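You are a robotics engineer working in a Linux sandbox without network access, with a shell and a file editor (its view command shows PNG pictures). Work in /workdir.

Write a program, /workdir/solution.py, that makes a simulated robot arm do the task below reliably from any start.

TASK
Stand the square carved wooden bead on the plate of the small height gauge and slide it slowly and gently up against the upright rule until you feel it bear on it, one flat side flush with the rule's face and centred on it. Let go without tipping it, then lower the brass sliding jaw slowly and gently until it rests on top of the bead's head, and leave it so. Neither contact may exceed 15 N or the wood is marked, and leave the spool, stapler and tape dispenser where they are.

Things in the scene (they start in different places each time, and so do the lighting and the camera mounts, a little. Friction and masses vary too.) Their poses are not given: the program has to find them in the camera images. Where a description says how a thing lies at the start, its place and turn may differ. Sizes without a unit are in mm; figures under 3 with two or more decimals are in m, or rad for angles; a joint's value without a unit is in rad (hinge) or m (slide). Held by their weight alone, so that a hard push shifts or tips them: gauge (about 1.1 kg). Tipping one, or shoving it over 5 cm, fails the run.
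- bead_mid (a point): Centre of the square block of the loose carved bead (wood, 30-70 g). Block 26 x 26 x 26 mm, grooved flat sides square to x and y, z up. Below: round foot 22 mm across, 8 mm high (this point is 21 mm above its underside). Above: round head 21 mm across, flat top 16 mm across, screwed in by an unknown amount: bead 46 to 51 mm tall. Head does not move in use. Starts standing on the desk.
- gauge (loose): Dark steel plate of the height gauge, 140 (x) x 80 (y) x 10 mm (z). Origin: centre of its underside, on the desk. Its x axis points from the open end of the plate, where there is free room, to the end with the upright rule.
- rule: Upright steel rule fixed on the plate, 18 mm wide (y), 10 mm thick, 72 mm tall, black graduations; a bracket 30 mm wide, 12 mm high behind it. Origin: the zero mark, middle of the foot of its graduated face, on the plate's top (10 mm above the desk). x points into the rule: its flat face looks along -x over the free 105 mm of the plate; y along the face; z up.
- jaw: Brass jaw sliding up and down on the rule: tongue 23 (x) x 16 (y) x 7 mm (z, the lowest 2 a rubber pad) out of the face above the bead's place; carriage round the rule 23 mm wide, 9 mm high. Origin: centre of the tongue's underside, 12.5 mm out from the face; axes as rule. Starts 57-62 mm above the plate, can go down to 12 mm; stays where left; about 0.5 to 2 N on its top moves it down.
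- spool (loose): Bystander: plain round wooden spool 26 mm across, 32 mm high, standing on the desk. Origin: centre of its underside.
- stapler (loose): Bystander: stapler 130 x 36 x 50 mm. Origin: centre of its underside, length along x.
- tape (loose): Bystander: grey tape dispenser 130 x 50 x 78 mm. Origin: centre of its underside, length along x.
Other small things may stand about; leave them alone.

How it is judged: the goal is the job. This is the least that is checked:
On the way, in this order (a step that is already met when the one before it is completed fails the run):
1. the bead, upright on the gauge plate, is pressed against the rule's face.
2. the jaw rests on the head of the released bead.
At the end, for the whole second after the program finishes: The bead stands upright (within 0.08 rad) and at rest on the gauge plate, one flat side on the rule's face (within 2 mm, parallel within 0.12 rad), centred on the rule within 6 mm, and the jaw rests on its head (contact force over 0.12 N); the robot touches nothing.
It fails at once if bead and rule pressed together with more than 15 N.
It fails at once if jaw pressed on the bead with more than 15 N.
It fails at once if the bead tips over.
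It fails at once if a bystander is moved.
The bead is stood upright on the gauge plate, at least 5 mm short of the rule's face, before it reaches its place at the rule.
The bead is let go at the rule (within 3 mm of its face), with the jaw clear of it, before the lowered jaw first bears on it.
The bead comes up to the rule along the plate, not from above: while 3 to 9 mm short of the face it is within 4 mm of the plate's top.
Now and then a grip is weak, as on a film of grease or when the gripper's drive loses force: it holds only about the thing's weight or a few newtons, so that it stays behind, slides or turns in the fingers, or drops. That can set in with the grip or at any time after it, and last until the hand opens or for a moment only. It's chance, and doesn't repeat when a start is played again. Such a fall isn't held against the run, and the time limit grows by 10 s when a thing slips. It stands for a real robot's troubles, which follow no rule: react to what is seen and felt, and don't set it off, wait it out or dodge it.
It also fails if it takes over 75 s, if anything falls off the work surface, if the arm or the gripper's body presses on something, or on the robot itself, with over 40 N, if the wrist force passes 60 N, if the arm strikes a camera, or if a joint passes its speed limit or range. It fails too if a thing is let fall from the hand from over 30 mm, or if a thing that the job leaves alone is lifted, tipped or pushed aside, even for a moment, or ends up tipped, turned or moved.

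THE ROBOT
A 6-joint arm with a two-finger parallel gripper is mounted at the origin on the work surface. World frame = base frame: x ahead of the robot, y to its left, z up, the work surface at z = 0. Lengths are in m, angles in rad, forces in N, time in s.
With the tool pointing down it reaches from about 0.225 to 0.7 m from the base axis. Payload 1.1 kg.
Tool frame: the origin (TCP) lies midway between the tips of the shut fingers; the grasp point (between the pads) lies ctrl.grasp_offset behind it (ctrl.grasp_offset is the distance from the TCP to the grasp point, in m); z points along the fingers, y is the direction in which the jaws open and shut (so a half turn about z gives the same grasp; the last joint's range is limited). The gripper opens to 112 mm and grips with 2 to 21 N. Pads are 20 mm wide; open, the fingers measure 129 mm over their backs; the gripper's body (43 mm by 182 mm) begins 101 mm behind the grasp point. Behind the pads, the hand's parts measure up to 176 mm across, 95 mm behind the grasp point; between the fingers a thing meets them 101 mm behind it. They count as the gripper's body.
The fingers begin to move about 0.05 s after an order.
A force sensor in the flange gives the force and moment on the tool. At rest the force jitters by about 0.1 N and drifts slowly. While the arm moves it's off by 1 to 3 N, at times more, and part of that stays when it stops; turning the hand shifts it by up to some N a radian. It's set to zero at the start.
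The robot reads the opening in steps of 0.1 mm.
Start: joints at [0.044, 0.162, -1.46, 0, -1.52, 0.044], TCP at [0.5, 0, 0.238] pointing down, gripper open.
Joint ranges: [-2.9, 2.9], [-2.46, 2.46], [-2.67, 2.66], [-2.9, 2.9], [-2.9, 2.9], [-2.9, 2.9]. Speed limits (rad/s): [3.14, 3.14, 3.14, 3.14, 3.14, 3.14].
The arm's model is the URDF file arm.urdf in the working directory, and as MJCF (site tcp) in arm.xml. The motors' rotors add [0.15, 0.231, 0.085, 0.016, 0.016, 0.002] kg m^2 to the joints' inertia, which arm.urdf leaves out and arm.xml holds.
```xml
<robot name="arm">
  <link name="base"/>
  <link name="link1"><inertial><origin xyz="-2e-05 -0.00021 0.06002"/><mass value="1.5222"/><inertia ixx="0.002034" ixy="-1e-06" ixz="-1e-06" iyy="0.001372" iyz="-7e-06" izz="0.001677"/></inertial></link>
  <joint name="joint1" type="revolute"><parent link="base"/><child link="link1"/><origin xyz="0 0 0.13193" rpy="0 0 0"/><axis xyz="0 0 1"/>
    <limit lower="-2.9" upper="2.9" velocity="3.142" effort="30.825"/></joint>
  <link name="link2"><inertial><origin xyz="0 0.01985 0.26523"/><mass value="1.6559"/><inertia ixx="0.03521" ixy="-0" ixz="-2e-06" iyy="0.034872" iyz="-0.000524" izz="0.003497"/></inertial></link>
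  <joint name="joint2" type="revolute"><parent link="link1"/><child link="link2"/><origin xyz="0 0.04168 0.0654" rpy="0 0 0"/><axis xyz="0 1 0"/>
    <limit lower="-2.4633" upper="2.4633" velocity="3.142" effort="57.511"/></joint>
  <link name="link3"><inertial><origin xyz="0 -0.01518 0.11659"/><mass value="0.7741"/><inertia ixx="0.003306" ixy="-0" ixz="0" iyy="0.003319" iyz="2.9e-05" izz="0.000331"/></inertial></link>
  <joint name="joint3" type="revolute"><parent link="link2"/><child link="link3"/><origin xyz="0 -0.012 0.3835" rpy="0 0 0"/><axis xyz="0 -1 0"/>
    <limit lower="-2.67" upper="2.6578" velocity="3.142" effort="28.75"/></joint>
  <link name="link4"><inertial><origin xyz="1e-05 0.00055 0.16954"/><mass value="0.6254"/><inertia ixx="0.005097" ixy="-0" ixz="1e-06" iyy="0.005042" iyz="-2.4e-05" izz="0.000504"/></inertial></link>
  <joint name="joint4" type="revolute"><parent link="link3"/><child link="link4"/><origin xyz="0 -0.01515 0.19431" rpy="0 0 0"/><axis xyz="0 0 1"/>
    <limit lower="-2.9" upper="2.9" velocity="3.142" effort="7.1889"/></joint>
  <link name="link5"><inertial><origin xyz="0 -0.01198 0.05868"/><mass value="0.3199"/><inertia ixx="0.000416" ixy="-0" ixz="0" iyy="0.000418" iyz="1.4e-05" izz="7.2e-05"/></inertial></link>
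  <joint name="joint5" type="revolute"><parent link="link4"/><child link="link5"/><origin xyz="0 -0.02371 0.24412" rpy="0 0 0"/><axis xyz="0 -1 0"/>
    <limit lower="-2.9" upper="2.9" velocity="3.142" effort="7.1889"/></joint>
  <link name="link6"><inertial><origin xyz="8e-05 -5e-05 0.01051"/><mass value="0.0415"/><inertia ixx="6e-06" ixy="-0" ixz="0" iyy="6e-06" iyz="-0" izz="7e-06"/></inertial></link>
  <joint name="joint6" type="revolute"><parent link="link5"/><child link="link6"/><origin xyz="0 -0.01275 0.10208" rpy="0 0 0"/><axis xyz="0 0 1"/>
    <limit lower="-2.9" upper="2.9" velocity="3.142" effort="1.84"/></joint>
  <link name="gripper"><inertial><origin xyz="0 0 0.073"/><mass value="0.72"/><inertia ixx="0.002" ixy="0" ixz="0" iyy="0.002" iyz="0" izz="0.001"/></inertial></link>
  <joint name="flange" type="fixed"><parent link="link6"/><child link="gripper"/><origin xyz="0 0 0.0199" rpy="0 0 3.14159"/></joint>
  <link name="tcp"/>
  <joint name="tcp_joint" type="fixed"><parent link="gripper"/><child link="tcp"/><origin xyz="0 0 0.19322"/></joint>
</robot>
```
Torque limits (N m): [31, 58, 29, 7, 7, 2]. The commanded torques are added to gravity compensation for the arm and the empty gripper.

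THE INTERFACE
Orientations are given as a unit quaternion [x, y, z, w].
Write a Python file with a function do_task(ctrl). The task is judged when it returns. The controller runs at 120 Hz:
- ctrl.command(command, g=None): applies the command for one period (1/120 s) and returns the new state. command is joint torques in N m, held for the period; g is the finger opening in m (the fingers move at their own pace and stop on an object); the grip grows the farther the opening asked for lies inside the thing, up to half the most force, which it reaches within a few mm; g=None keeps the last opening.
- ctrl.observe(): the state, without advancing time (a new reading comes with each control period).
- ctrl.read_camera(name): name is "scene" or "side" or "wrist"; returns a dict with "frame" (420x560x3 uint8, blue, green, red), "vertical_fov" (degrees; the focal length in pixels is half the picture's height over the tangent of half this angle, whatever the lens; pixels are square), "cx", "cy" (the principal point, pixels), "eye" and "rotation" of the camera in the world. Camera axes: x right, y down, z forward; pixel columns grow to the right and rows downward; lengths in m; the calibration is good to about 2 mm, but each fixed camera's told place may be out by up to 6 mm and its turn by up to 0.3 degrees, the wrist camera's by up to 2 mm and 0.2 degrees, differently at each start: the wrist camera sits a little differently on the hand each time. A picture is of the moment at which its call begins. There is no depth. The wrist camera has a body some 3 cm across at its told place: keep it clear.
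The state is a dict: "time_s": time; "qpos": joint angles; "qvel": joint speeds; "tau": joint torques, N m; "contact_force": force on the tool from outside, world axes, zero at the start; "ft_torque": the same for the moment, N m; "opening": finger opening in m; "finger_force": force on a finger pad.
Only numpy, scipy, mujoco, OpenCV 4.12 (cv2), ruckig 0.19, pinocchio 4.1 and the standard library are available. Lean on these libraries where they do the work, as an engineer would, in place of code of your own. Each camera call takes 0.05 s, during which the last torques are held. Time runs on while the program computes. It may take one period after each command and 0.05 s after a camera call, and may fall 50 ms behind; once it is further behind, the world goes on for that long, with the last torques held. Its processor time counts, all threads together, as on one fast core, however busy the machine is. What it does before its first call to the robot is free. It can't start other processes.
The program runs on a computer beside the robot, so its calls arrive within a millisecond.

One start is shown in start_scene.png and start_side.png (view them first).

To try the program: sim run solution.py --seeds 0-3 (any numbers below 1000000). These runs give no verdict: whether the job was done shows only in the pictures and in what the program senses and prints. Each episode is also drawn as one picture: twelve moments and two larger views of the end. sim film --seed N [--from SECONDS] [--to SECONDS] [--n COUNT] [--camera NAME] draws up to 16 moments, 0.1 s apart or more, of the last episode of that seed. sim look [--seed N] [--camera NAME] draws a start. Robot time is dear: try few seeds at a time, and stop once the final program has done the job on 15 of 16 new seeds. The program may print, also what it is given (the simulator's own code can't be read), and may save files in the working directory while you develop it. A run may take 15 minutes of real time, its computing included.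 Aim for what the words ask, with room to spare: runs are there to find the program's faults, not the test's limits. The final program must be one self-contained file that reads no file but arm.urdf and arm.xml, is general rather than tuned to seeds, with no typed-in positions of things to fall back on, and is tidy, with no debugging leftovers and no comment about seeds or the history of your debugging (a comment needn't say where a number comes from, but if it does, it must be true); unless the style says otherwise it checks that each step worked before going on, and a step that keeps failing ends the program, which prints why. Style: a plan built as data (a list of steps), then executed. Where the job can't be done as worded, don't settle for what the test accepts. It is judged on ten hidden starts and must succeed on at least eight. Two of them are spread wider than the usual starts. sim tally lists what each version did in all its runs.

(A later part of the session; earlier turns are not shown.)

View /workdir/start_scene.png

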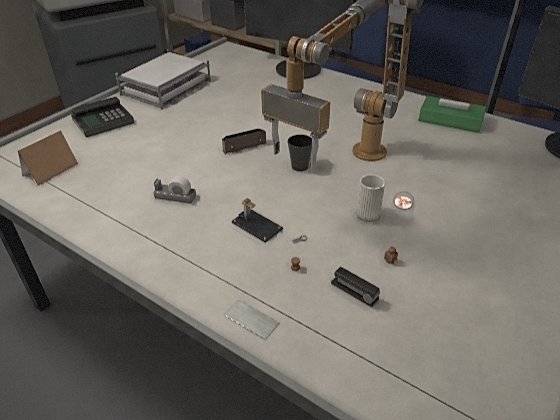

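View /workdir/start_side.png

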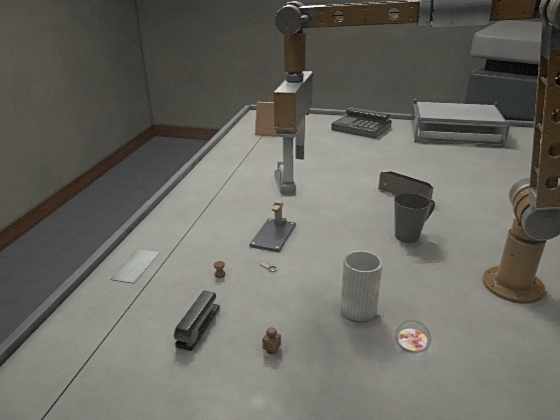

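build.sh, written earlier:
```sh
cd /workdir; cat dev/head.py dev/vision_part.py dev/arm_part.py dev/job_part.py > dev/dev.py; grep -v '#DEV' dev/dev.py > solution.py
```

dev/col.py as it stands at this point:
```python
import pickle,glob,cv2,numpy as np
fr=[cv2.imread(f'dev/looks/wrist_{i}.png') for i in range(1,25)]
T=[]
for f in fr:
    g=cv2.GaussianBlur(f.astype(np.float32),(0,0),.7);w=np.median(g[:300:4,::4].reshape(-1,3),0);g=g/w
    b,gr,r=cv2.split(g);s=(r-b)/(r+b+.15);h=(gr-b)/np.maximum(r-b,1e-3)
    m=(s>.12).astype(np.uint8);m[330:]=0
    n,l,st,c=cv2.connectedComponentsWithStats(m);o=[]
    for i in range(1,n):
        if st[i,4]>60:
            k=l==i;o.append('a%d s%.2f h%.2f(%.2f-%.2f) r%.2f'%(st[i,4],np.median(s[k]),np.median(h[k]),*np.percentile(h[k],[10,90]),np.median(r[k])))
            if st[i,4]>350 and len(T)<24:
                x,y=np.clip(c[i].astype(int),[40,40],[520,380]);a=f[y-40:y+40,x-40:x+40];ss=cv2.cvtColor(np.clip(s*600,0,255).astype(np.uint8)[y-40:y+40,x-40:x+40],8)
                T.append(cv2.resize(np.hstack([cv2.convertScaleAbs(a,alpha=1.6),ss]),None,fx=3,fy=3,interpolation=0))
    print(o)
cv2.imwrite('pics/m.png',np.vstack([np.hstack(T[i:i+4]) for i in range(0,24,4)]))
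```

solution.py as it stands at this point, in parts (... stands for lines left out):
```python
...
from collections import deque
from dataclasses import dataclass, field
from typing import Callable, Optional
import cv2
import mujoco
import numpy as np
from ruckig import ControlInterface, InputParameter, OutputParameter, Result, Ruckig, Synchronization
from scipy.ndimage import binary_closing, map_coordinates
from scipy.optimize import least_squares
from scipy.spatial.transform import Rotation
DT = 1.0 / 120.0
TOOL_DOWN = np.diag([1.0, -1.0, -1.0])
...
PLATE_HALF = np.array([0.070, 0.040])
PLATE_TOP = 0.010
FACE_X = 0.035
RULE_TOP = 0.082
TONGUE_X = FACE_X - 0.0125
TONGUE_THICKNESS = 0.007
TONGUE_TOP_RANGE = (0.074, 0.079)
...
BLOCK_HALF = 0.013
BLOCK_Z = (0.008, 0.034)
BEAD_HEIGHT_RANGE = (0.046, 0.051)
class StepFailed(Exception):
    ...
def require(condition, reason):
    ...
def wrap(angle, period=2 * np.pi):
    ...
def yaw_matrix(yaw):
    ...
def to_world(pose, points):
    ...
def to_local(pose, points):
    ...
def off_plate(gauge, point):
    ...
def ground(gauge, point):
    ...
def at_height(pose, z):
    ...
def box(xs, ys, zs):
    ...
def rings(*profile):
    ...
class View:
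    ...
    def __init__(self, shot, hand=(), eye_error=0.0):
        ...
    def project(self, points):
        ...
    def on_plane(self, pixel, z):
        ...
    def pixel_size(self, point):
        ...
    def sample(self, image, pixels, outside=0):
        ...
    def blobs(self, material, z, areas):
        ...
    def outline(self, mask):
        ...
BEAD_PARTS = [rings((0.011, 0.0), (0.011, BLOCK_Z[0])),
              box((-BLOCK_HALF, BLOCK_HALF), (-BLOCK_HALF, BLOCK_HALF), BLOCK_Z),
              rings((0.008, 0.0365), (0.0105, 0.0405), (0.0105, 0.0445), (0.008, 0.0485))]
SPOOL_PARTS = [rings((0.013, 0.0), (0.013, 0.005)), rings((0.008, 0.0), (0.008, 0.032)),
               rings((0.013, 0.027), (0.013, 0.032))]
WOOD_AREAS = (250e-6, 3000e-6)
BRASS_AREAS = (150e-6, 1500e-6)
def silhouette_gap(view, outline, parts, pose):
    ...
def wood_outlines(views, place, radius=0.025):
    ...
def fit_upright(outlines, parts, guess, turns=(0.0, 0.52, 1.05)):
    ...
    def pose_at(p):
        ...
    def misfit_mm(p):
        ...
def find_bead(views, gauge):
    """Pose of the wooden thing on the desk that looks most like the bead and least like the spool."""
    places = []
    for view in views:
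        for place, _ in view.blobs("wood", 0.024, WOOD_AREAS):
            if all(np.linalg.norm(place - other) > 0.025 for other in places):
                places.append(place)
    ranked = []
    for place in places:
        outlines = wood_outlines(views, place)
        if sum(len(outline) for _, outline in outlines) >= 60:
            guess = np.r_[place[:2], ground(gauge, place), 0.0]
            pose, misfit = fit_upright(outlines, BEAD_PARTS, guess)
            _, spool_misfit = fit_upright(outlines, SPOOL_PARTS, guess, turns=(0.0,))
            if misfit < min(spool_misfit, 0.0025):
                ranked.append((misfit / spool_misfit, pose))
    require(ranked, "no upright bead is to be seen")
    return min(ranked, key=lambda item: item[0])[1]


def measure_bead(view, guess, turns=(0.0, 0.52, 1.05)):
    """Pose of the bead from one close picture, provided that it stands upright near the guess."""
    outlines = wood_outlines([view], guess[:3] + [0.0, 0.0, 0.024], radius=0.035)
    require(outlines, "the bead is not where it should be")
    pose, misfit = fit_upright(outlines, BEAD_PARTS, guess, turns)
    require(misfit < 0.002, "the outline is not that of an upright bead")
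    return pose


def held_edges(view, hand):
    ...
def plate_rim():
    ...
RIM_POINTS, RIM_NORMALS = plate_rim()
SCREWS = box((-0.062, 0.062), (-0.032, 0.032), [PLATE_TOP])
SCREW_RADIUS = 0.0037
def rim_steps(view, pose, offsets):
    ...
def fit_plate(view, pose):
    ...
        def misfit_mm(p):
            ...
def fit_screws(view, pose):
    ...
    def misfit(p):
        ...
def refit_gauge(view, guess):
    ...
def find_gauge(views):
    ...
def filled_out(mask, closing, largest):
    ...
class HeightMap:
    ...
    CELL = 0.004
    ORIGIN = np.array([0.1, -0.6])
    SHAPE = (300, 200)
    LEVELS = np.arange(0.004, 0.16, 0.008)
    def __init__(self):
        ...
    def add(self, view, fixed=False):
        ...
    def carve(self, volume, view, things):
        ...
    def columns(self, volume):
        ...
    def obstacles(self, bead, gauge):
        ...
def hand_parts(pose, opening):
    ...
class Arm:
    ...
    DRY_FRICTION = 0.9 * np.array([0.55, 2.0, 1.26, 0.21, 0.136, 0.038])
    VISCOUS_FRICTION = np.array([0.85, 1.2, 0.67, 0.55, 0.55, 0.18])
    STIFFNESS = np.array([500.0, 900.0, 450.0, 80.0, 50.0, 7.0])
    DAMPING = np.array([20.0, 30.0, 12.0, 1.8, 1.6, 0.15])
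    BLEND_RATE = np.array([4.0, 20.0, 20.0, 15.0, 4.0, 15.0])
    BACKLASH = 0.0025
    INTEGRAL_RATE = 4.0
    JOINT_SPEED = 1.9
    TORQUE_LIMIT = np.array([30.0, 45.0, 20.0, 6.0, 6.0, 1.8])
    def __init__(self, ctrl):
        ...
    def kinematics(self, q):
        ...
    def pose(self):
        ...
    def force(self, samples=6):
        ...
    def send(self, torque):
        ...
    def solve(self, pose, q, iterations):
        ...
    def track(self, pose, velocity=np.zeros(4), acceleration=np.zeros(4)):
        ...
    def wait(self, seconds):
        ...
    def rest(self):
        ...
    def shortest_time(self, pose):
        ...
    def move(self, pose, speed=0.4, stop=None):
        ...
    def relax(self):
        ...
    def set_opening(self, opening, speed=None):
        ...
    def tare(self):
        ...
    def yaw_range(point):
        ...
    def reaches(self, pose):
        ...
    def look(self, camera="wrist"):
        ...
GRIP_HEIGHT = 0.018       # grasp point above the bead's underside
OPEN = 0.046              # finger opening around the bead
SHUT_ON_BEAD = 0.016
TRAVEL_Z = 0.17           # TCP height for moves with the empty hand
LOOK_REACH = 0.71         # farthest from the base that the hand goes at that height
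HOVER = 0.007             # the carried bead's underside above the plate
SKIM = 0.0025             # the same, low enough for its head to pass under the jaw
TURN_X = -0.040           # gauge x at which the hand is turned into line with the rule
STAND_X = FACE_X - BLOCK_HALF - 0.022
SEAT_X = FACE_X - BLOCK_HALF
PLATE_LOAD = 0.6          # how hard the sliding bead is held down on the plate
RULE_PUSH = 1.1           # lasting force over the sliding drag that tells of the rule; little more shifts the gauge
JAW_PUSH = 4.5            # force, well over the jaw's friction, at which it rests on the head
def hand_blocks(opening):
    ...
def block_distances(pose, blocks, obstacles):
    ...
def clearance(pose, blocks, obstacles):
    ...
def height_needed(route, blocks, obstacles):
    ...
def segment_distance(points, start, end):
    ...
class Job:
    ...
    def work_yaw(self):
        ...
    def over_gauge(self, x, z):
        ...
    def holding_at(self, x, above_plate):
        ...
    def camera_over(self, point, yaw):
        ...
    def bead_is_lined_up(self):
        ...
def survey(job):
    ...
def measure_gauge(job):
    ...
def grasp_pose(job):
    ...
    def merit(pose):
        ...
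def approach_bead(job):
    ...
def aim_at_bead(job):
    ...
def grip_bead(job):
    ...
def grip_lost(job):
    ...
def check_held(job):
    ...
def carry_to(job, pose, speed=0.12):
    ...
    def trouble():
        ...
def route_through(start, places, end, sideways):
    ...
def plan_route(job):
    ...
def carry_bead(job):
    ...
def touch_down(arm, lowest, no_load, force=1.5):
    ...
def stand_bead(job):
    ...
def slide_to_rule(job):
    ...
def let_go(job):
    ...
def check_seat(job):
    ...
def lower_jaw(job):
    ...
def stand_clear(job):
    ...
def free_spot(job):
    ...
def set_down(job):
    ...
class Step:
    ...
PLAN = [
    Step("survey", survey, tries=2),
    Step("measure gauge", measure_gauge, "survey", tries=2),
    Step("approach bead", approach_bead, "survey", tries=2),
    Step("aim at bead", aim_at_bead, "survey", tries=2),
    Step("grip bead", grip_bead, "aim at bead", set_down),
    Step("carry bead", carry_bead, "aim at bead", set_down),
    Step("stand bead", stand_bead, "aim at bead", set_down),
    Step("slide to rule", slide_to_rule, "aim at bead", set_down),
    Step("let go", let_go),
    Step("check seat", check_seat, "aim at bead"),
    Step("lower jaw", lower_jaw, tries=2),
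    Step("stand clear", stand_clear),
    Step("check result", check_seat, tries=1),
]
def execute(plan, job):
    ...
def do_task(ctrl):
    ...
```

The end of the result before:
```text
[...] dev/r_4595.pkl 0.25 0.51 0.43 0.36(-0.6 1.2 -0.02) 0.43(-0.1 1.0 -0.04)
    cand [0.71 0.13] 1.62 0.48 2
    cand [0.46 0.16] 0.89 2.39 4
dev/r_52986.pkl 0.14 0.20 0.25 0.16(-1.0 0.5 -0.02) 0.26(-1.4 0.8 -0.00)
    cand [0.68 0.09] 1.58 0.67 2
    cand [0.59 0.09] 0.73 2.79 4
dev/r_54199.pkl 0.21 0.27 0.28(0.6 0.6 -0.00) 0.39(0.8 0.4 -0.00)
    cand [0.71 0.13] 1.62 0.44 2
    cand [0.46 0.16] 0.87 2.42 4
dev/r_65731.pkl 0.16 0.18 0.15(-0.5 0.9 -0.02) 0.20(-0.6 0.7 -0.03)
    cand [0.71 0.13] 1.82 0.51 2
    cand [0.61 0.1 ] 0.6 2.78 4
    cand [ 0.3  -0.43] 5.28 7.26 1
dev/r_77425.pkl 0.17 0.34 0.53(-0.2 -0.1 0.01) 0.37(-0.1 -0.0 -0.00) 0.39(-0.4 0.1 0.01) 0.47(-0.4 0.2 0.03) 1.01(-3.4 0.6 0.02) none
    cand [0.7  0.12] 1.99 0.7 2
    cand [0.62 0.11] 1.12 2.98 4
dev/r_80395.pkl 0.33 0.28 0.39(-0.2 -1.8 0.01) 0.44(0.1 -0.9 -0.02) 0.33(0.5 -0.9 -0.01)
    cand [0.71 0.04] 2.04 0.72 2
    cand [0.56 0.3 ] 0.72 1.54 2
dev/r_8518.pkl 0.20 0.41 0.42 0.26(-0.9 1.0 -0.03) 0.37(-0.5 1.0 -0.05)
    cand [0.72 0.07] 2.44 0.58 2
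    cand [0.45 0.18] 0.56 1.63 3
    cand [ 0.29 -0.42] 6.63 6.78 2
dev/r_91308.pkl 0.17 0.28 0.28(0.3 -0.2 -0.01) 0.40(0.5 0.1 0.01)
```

```bash
cd /workdir; sed -i 's/require(misfit < 0.002,/require(misfit < 0.0012,/; s/min(spool_misfit, 0.0025)/min(spool_misfit, 0.002)/' dev/vision_part.py; sh dev/build.sh; grep -n "misfit <\|Blur" solution.py; awk 'length>120' solution.py; md5sum solution.py; for s in 205,300-303 304-307; do sim run solution.py --seeds $s | grep -v ' s  \(survey\|measure\|approach\|aim\|grip\|let go\|stand\|check\|lower\|slide\|carry\)\|printed\|drawn'; done
```

```text
94:        image = cv2.GaussianBlur(shot["frame"].astype(np.float32), (0, 0), 0.7)
191:    Blur may widen the outline or narrow it a little, and reflections add stray points to it.
224:            if misfit < min(spool_misfit, 0.002):
235:    require(misfit < 0.0012, "the outline is not that of an upright bead")
371:        smooth = cv2.GaussianBlur(view.grey, (0, 0), 0.8)
f564453fcc24eee4d41e7912b776f924  solution.py
seed 205: ran (36.36 s, 0.33 s of it while the program computed)
  peaks (forces smoothed over 0.04 s; joint_speed as a share of its limit): {'wrist_N': 4.98, 'joint_speed': 0.57}
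      bearing on the rule with 1.6 N
      gap -0.5 mm, off centre -0.2 mm, turned 0.016 rad
      the jaw stopped 48.0 mm above the plate
      gap -0.3 mm, off centre -0.3 mm, turned -0.018 rad
    done: the jaw rests on the bead
seed 300: ran (37.14 s, 0.38 s of it while the program computed)
  peaks (forces smoothed over 0.04 s; joint_speed as a share of its limit): {'wrist_N': 4.44, 'joint_speed': 0.57}
      bearing on the rule with 1.0 N
      gap -0.5 mm, off centre -0.1 mm, turned -0.010 rad
      the jaw stopped 49.3 mm above the plate
      gap -0.6 mm, off centre -0.1 mm, turned -0.005 rad
    done: the jaw rests on the bead
seed 301: ran (39.29 s, 0.38 s of it while the program computed)
  peaks (forces smoothed over 0.04 s; joint_speed as a share of its limit): {'wrist_N': 5.02, 'joint_speed': 0.65}
      bearing on the rule with 2.1 N
      gap 0.6 mm, off centre -1.2 mm, turned 0.028 rad
      the jaw stopped 46.7 mm above the plate
      gap 0.6 mm, off centre -1.3 mm, turned 0.017 rad
    done: the jaw rests on the bead
seed 302: ran (38.62 s, 0.28 s of it while the program computed)
  peaks (forces smoothed over 0.04 s; joint_speed as a share of its limit): {'wrist_N': 3.83, 'joint_speed': 0.65}
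      bearing on the rule with 1.5 N
      gap 0.2 mm, off centre -0.9 mm, turned -0.004 rad
      the jaw stopped 49.3 mm above the plate
      gap 0.1 mm, off centre -1.0 mm, turned -0.013 rad
    done: the jaw rests on the bead
seed 303: ran (36.27 s, 0.33 s of it while the program computed)
  peaks (forces smoothed over 0.04 s; joint_speed as a share of its limit): {'wrist_N': 4.51, 'joint_speed': 0.54}
      bearing on the rule with 1.8 N
      gap -0.6 mm, off centre -0.3 mm, turned -0.026 rad
      the jaw stopped 49.2 mm above the plate
      gap -0.0 mm, off centre 0.1 mm, turned 0.018 rad
    done: the jaw rests on the bead
5 run
seed 304: ran (36.39 s, 0.51 s of it while the program computed)
  peaks (forces smoothed over 0.04 s; joint_speed as a share of its limit): {'wrist_N': 4.61, 'joint_speed': 0.6}
      bearing on the rule with 2.2 N
      gap 0.1 mm, off centre 0.3 mm, turned 0.010 rad
      the jaw stopped 46.1 mm above the plate
      gap 0.0 mm, off centre 0.3 mm, turned 0.012 rad
    done: the jaw rests on the bead
seed 305: ran (35.26 s, 0.42 s of it while the program computed)
  peaks (forces smoothed over 0.04 s; joint_speed as a share of its limit): {'wrist_N': 4.63, 'joint_speed': 0.65}
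      bearing on the rule with 2.3 N
      gap 0.0 mm, off centre 0.0 mm, turned 0.017 rad
      the jaw stopped 48.0 mm above the plate
      gap 1.2 mm, off centre -0.2 mm, turned -0.015 rad
    done: the jaw rests on the bead
seed 306: ran (44.05 s, 0.38 s of it while the program computed)
  peaks (forces smoothed over 0.04 s; joint_speed as a share of its limit): {'wrist_N': 4.87, 'joint_speed': 0.62}
      failed: the grip is weak
      bearing on the rule with 1.9 N
      gap 0.3 mm, off centre 0.0 mm, turned 0.007 rad
      the jaw stopped 46.6 mm above the plate
      gap 0.4 mm, off centre 0.0 mm, turned -0.007 rad
    done: the jaw rests on the bead
seed 307: ran (37.62 s, 0.32 s of it while the program computed)
  peaks (forces smoothed over 0.04 s; joint_speed as a share of its limit): {'wrist_N': 4.62, 'joint_speed': 0.64}
      bearing on the rule with 2.1 N
      gap 0.3 mm, off centre -0.4 mm, turned 0.026 rad
      the jaw stopped 46.4 mm above the plate
      gap 0.5 mm, off centre -0.3 mm, turned 0.007 rad
    done: the jaw rests on the bead
4 run
```

```bash
cd /workdir; for s in 308-311 312-315; do sim run solution.py --seeds $s | grep -v ' s  \(survey\|measure\|approach\|aim\|grip\|let go\|stand\|check\|lower\|slide\|carry\)\|printed\|drawn'; done; python -c "
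import cv2,glob,numpy as np
T=[]
for s in range(300,316):
    f=cv2.imread(sorted(glob.glob(f'pics/film_*_{s}.png'))[-1]);a=f[675:,600:];w=f[675+90:675+330,230:430]
    t=np.hstack([cv2.resize(a[60:420,60:540],(320,240),interpolation=cv2.INTER_AREA),cv2.convertScaleAbs(w[:,20:180],alpha=1.5)]);cv2.putText(t,str(s),(3,18),0,.6,(0,255,255),2);T.append(t)
cv2.imwrite('pics/m.png',np.vstack([np.hstack(T[i:i+4]) for i in range(0,16,4)]))"
```

View /workdir/pics/m.png

```text
seed 308: ran (39.09 s, 0.43 s of it while the program computed)
  peaks (forces smoothed over 0.04 s; joint_speed as a share of its limit): {'wrist_N': 4.47, 'joint_speed': 0.65}
      bearing on the rule with 1.8 N
      gap -0.6 mm, off centre -0.4 mm, turned -0.019 rad
      the jaw stopped 47.3 mm above the plate
      gap -0.1 mm, off centre -0.7 mm, turned -0.021 rad
    done: the jaw rests on the bead
seed 309: ran (38.32 s, 0.53 s of it while the program computed)
  peaks (forces smoothed over 0.04 s; joint_speed as a share of its limit): {'wrist_N': 4.08, 'joint_speed': 0.59}
      bearing on the rule with 1.8 N
      gap -0.5 mm, off centre 0.4 mm, turned -0.012 rad
      the jaw stopped 47.6 mm above the plate
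      gap -0.6 mm, off centre 0.3 mm, turned -0.024 rad
    done: the jaw rests on the bead
seed 310: ran (33.75 s, 0.54 s of it while the program computed)
  peaks (forces smoothed over 0.04 s; joint_speed as a share of its limit): {'wrist_N': 4.47, 'joint_speed': 0.59}
      bearing on the rule with 1.8 N
      gap -0.0 mm, off centre 0.1 mm, turned 0.016 rad
      the jaw stopped 49.1 mm above the plate
      gap -0.6 mm, off centre 0.2 mm, turned 0.016 rad
    done: the jaw rests on the bead
seed 311: ran (35.82 s, 0.45 s of it while the program computed)
  peaks (forces smoothed over 0.04 s; joint_speed as a share of its limit): {'wrist_N': 4.99, 'joint_speed': 0.65}
      bearing on the rule with 2.1 N
      gap 0.5 mm, off centre 0.4 mm, turned 0.019 rad
      the jaw stopped 46.4 mm above the plate
      gap 0.4 mm, off centre -0.1 mm, turned 0.008 rad
    done: the jaw rests on the bead
4 run
seed 312: ran (38.22 s, 0.46 s of it while the program computed)
  peaks (forces smoothed over 0.04 s; joint_speed as a share of its limit): {'wrist_N': 4.9, 'joint_speed': 0.63}
      bearing on the rule with 0.9 N
      gap 0.4 mm, off centre -0.2 mm, turned 0.002 rad
      the jaw stopped 48.4 mm above the plate
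      gap 0.7 mm, off centre -0.6 mm, turned -0.007 rad
    done: the jaw rests on the bead
seed 313: ran (38.14 s, 0.33 s of it while the program computed)
  peaks (forces smoothed over 0.04 s; joint_speed as a share of its limit): {'wrist_N': 4.12, 'joint_speed': 0.64}
      bearing on the rule with 1.9 N
      gap 0.3 mm, off centre 0.7 mm, turned 0.013 rad
      the jaw stopped 50.9 mm above the plate
      gap 0.2 mm, off centre 0.6 mm, turned 0.013 rad
    done: the jaw rests on the bead
seed 314: ran (37.0 s, 0.21 s of it while the program computed)
  peaks (forces smoothed over 0.04 s; joint_speed as a share of its limit): {'wrist_N': 4.56, 'joint_speed': 0.64}
      bearing on the rule with 1.9 N
      gap -0.2 mm, off centre 0.0 mm, turned -0.033 rad
      the jaw stopped 48.5 mm above the plate
      gap 0.1 mm, off centre 0.3 mm, turned -0.016 rad
    done: the jaw rests on the bead
seed 315: ran (37.16 s, 0.38 s of it while the program computed)
  peaks (forces smoothed over 0.04 s; joint_speed as a share of its limit): {'wrist_N': 3.83, 'joint_speed': 0.64}
      bearing on the rule with 1.8 N
      gap 0.6 mm, off centre 0.1 mm, turned -0.001 rad
      the jaw stopped 51.1 mm above the plate
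      gap 0.6 mm, off centre 0.2 mm, turned -0.011 rad
    done: the jaw rests on the bead
4 run
```

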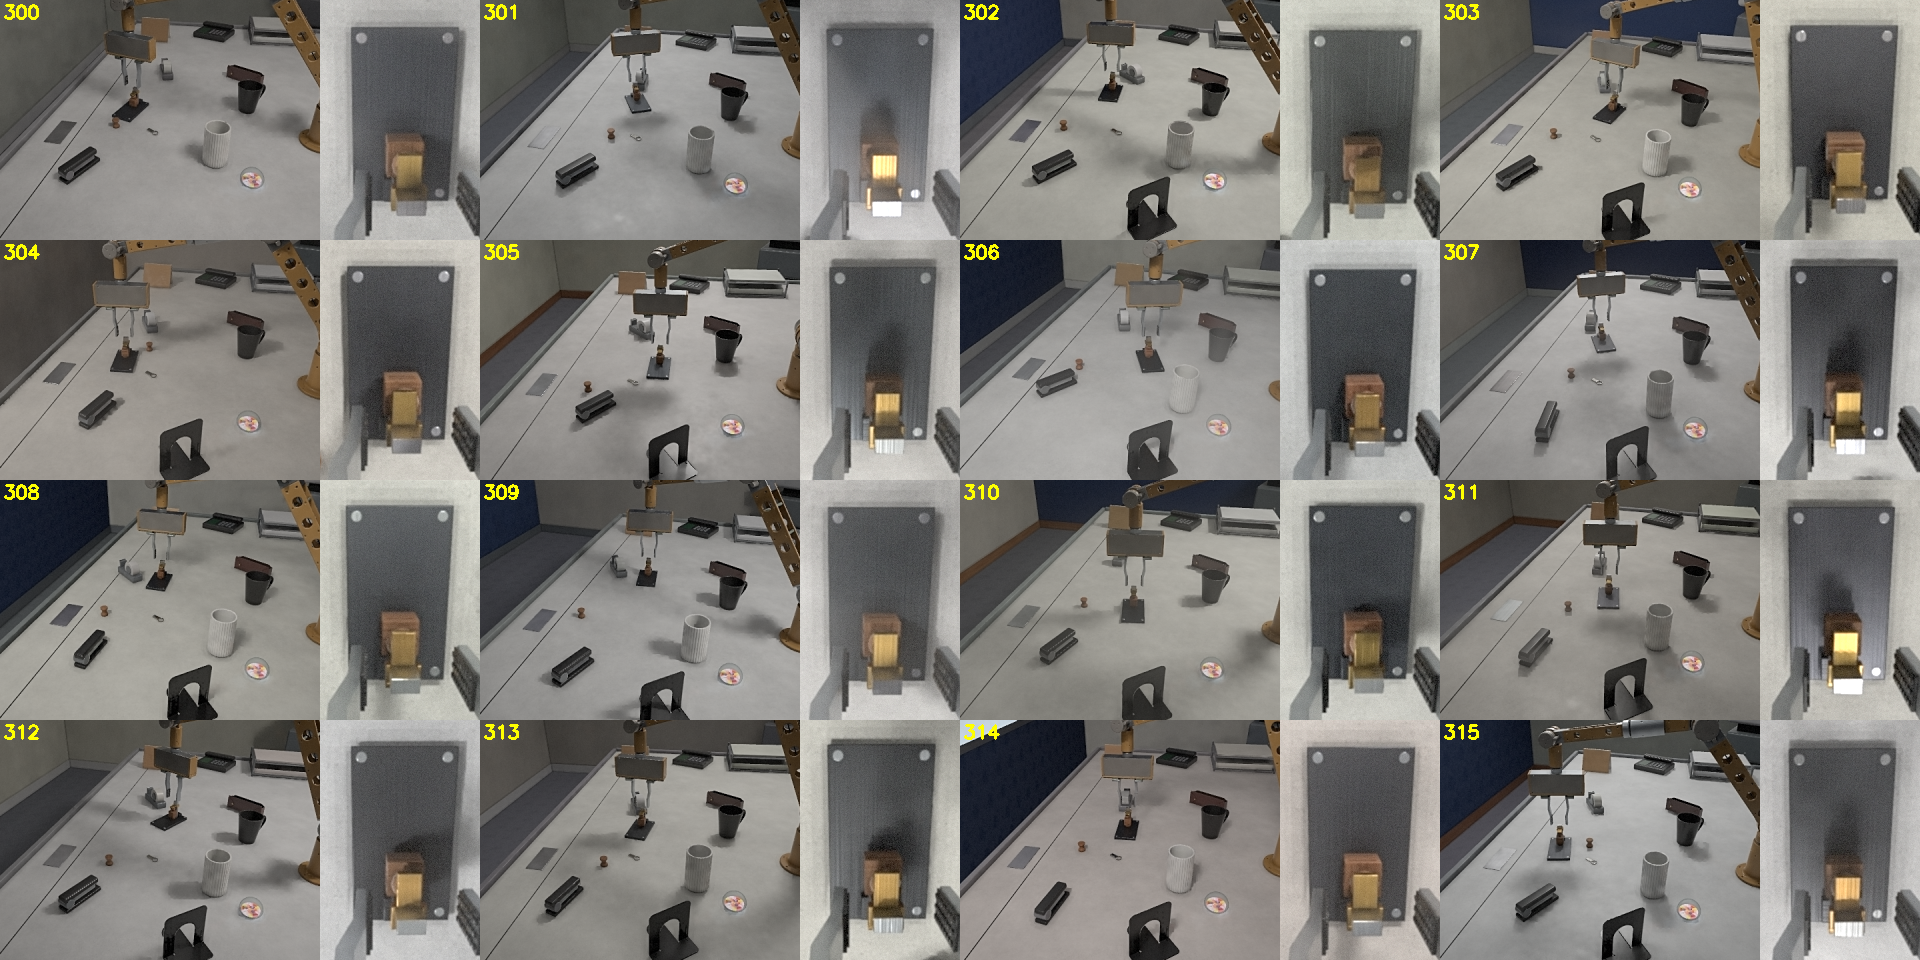

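```bash
cd /workdir; python -c "
import cv2,glob,numpy as np
T=[]
for s in range(300,316):
    f=cv2.imread(sorted(glob.glob(f'pics/film_*_{s}.png'))[-1]);a=f[:225,:300];b=f[450:675,900:1200]
    d=cv2.absdiff(cv2.GaussianBlur(a,(3,3),0),cv2.GaussianBlur(b,(3,3),0)).max(2);t=b.copy();t[d>22]=(0,0,255)
    t=cv2.resize(t[60:195,70:260],None,fx=2.5,fy=2.5);cv2.putText(t,str(s),(3,18),0,.6,(0,255,255),2);T.append(t)
cv2.imwrite('pics/m.png',np.vstack([np.hstack(T[i:i+4]) for i in range(0,16,4)]))"; md5sum solution.py; grep -n -i 'DEV\|seed\|pickle\|debug' solution.py; wc -l solution.py; sim tally | tail -30
```

View /workdir/pics/m.png

```text
f564453fcc24eee4d41e7912b776f924  solution.py
1051 solution.py
versions 1-5: 10 runs
version 6, dev/dev.py: 1 runs, on seeds 0; peak wrist force 2 N, highest fall 0 mm, largest shift of a thing to be left alone 0 mm
version 7, dev/dev.py: 2 runs, on seeds 0,14; peak wrist force 5 N, highest fall 0 mm, largest shift of a thing to be left alone 0 mm
version 8, dev/dev.py: 4 runs, on seeds 10,12,16,23; peak wrist force 5 N, highest fall 0 mm, largest shift of a thing to be left alone 0 mm
version 9, dev/i1.py: 1 runs, on seeds 23; peak wrist force 4 N, highest fall 6 mm, largest shift of a thing to be left alone 0 mm
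version 10, dev/i2.py: 1 runs, on seeds 10; peak wrist force 5 N, highest fall 10 mm, largest shift of a thing to be left alone 0 mm
version 11, dev/i1.py: 1 runs, on seeds 23; peak wrist force 4 N, highest fall 1 mm, largest shift of a thing to be left alone 0 mm
version 12, dev/i2.py: 1 runs, on seeds 12; peak wrist force 4 N, highest fall 2 mm, largest shift of a thing to be left alone 0 mm
version 13, solution.py: 4 runs, on seeds 100-103; peak wrist force 5 N, highest fall 0 mm, largest shift of a thing to be left alone 0 mm
version 14, dev/dev.py: 1 runs, on seeds 102; peak wrist force 2 N, highest fall 0 mm, largest shift of a thing to be left alone 0 mm
version 15, solution.py: 13 runs, on seeds 102,200-211; peak wrist force 6 N, highest fall 0 mm, largest shift of a thing to be left alone 0 mm
version 16, dev/dev.py: 2 runs, on seeds 205,211; peak wrist force 6 N, highest fall 0 mm, largest shift of a thing to be left alone 0 mm
version 17, solution.py as it stands: 17 runs, on seeds 205,300-315; peak wrist force 5 N, highest fall 0 mm, largest shift of a thing to be left alone 0 mm
```

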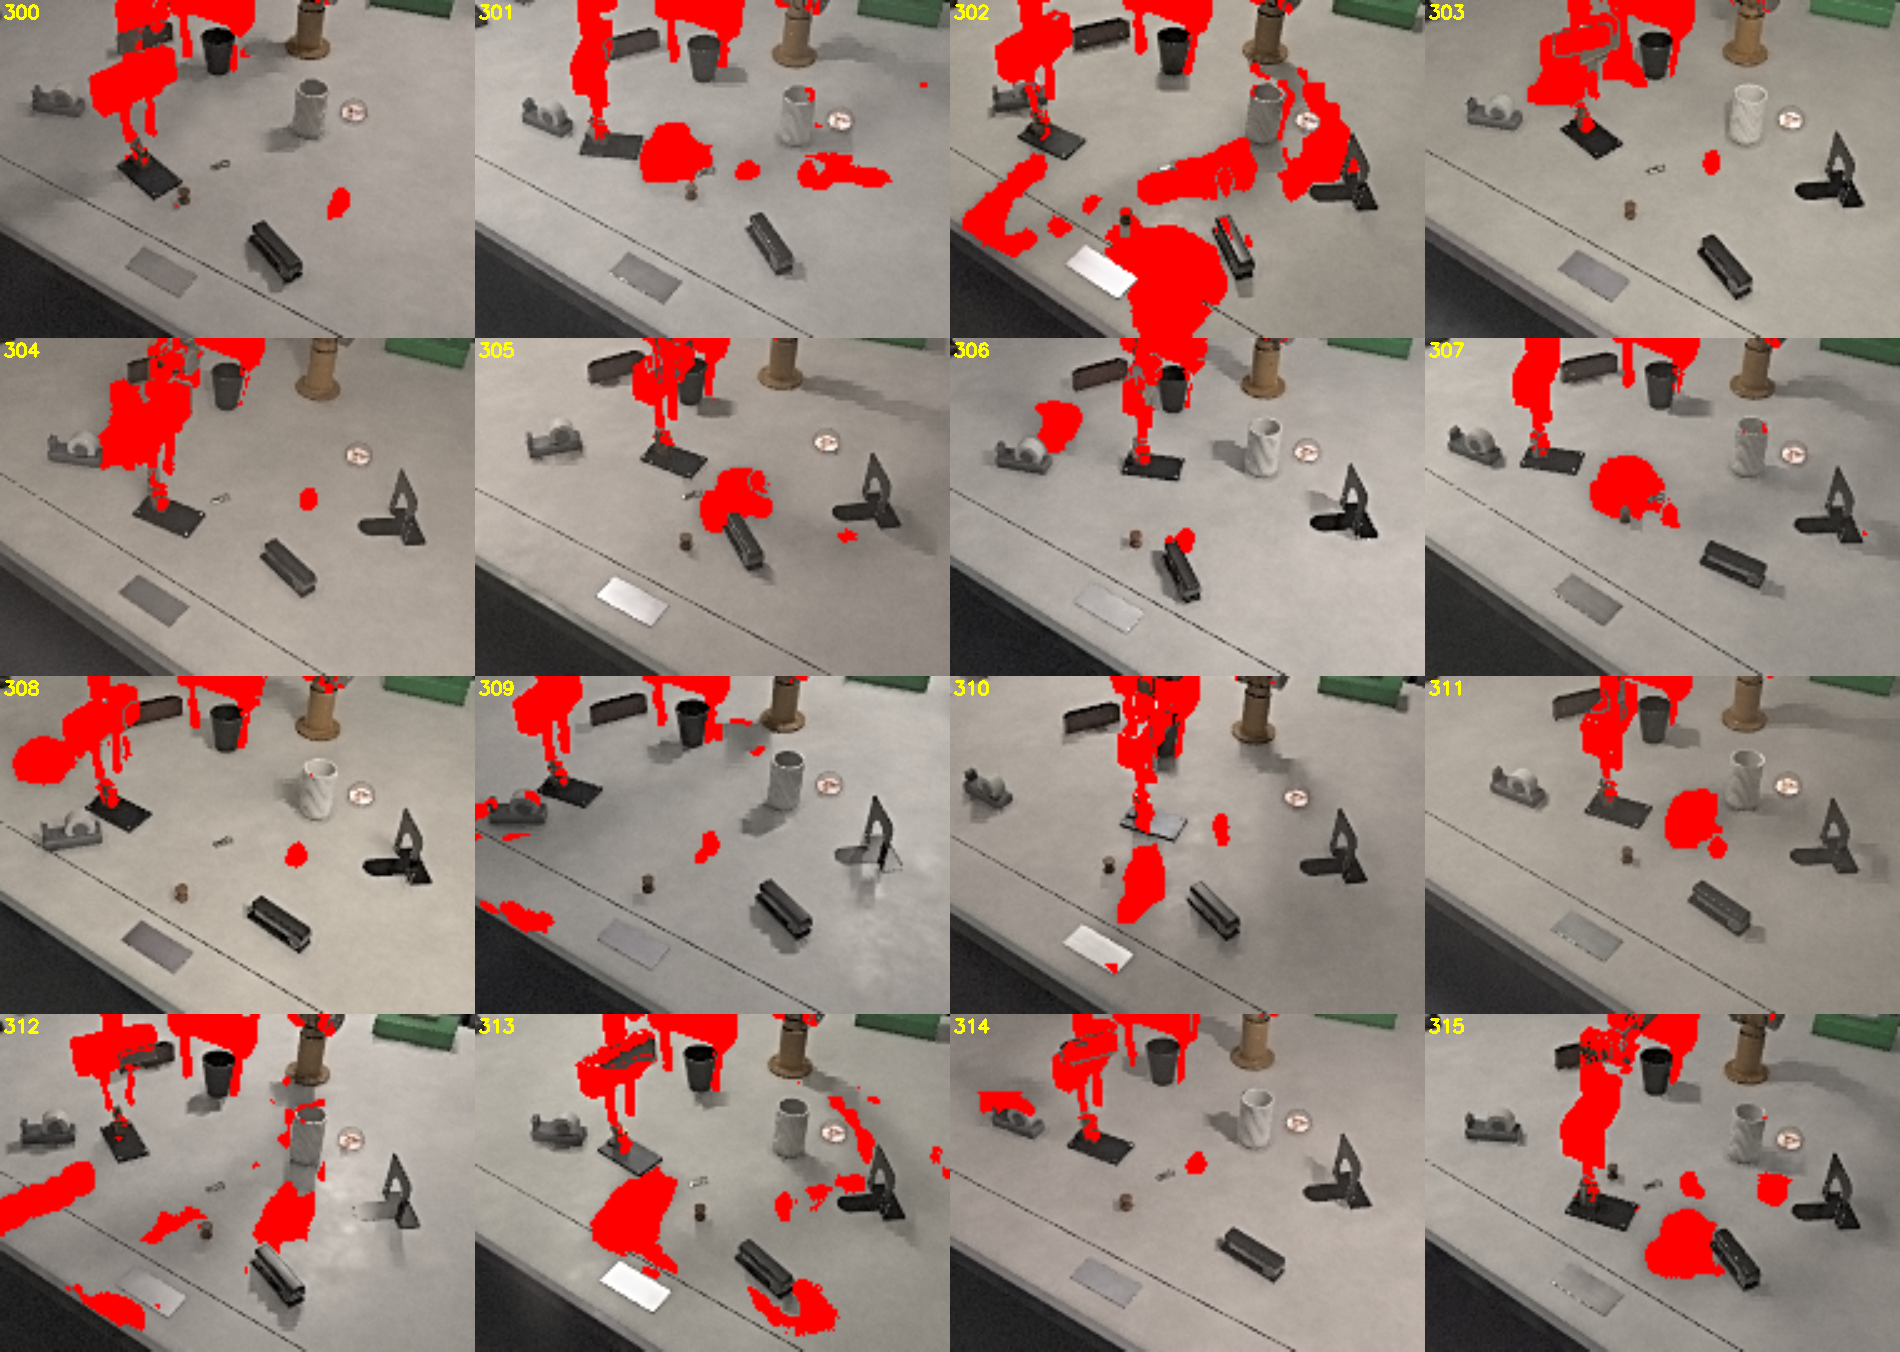

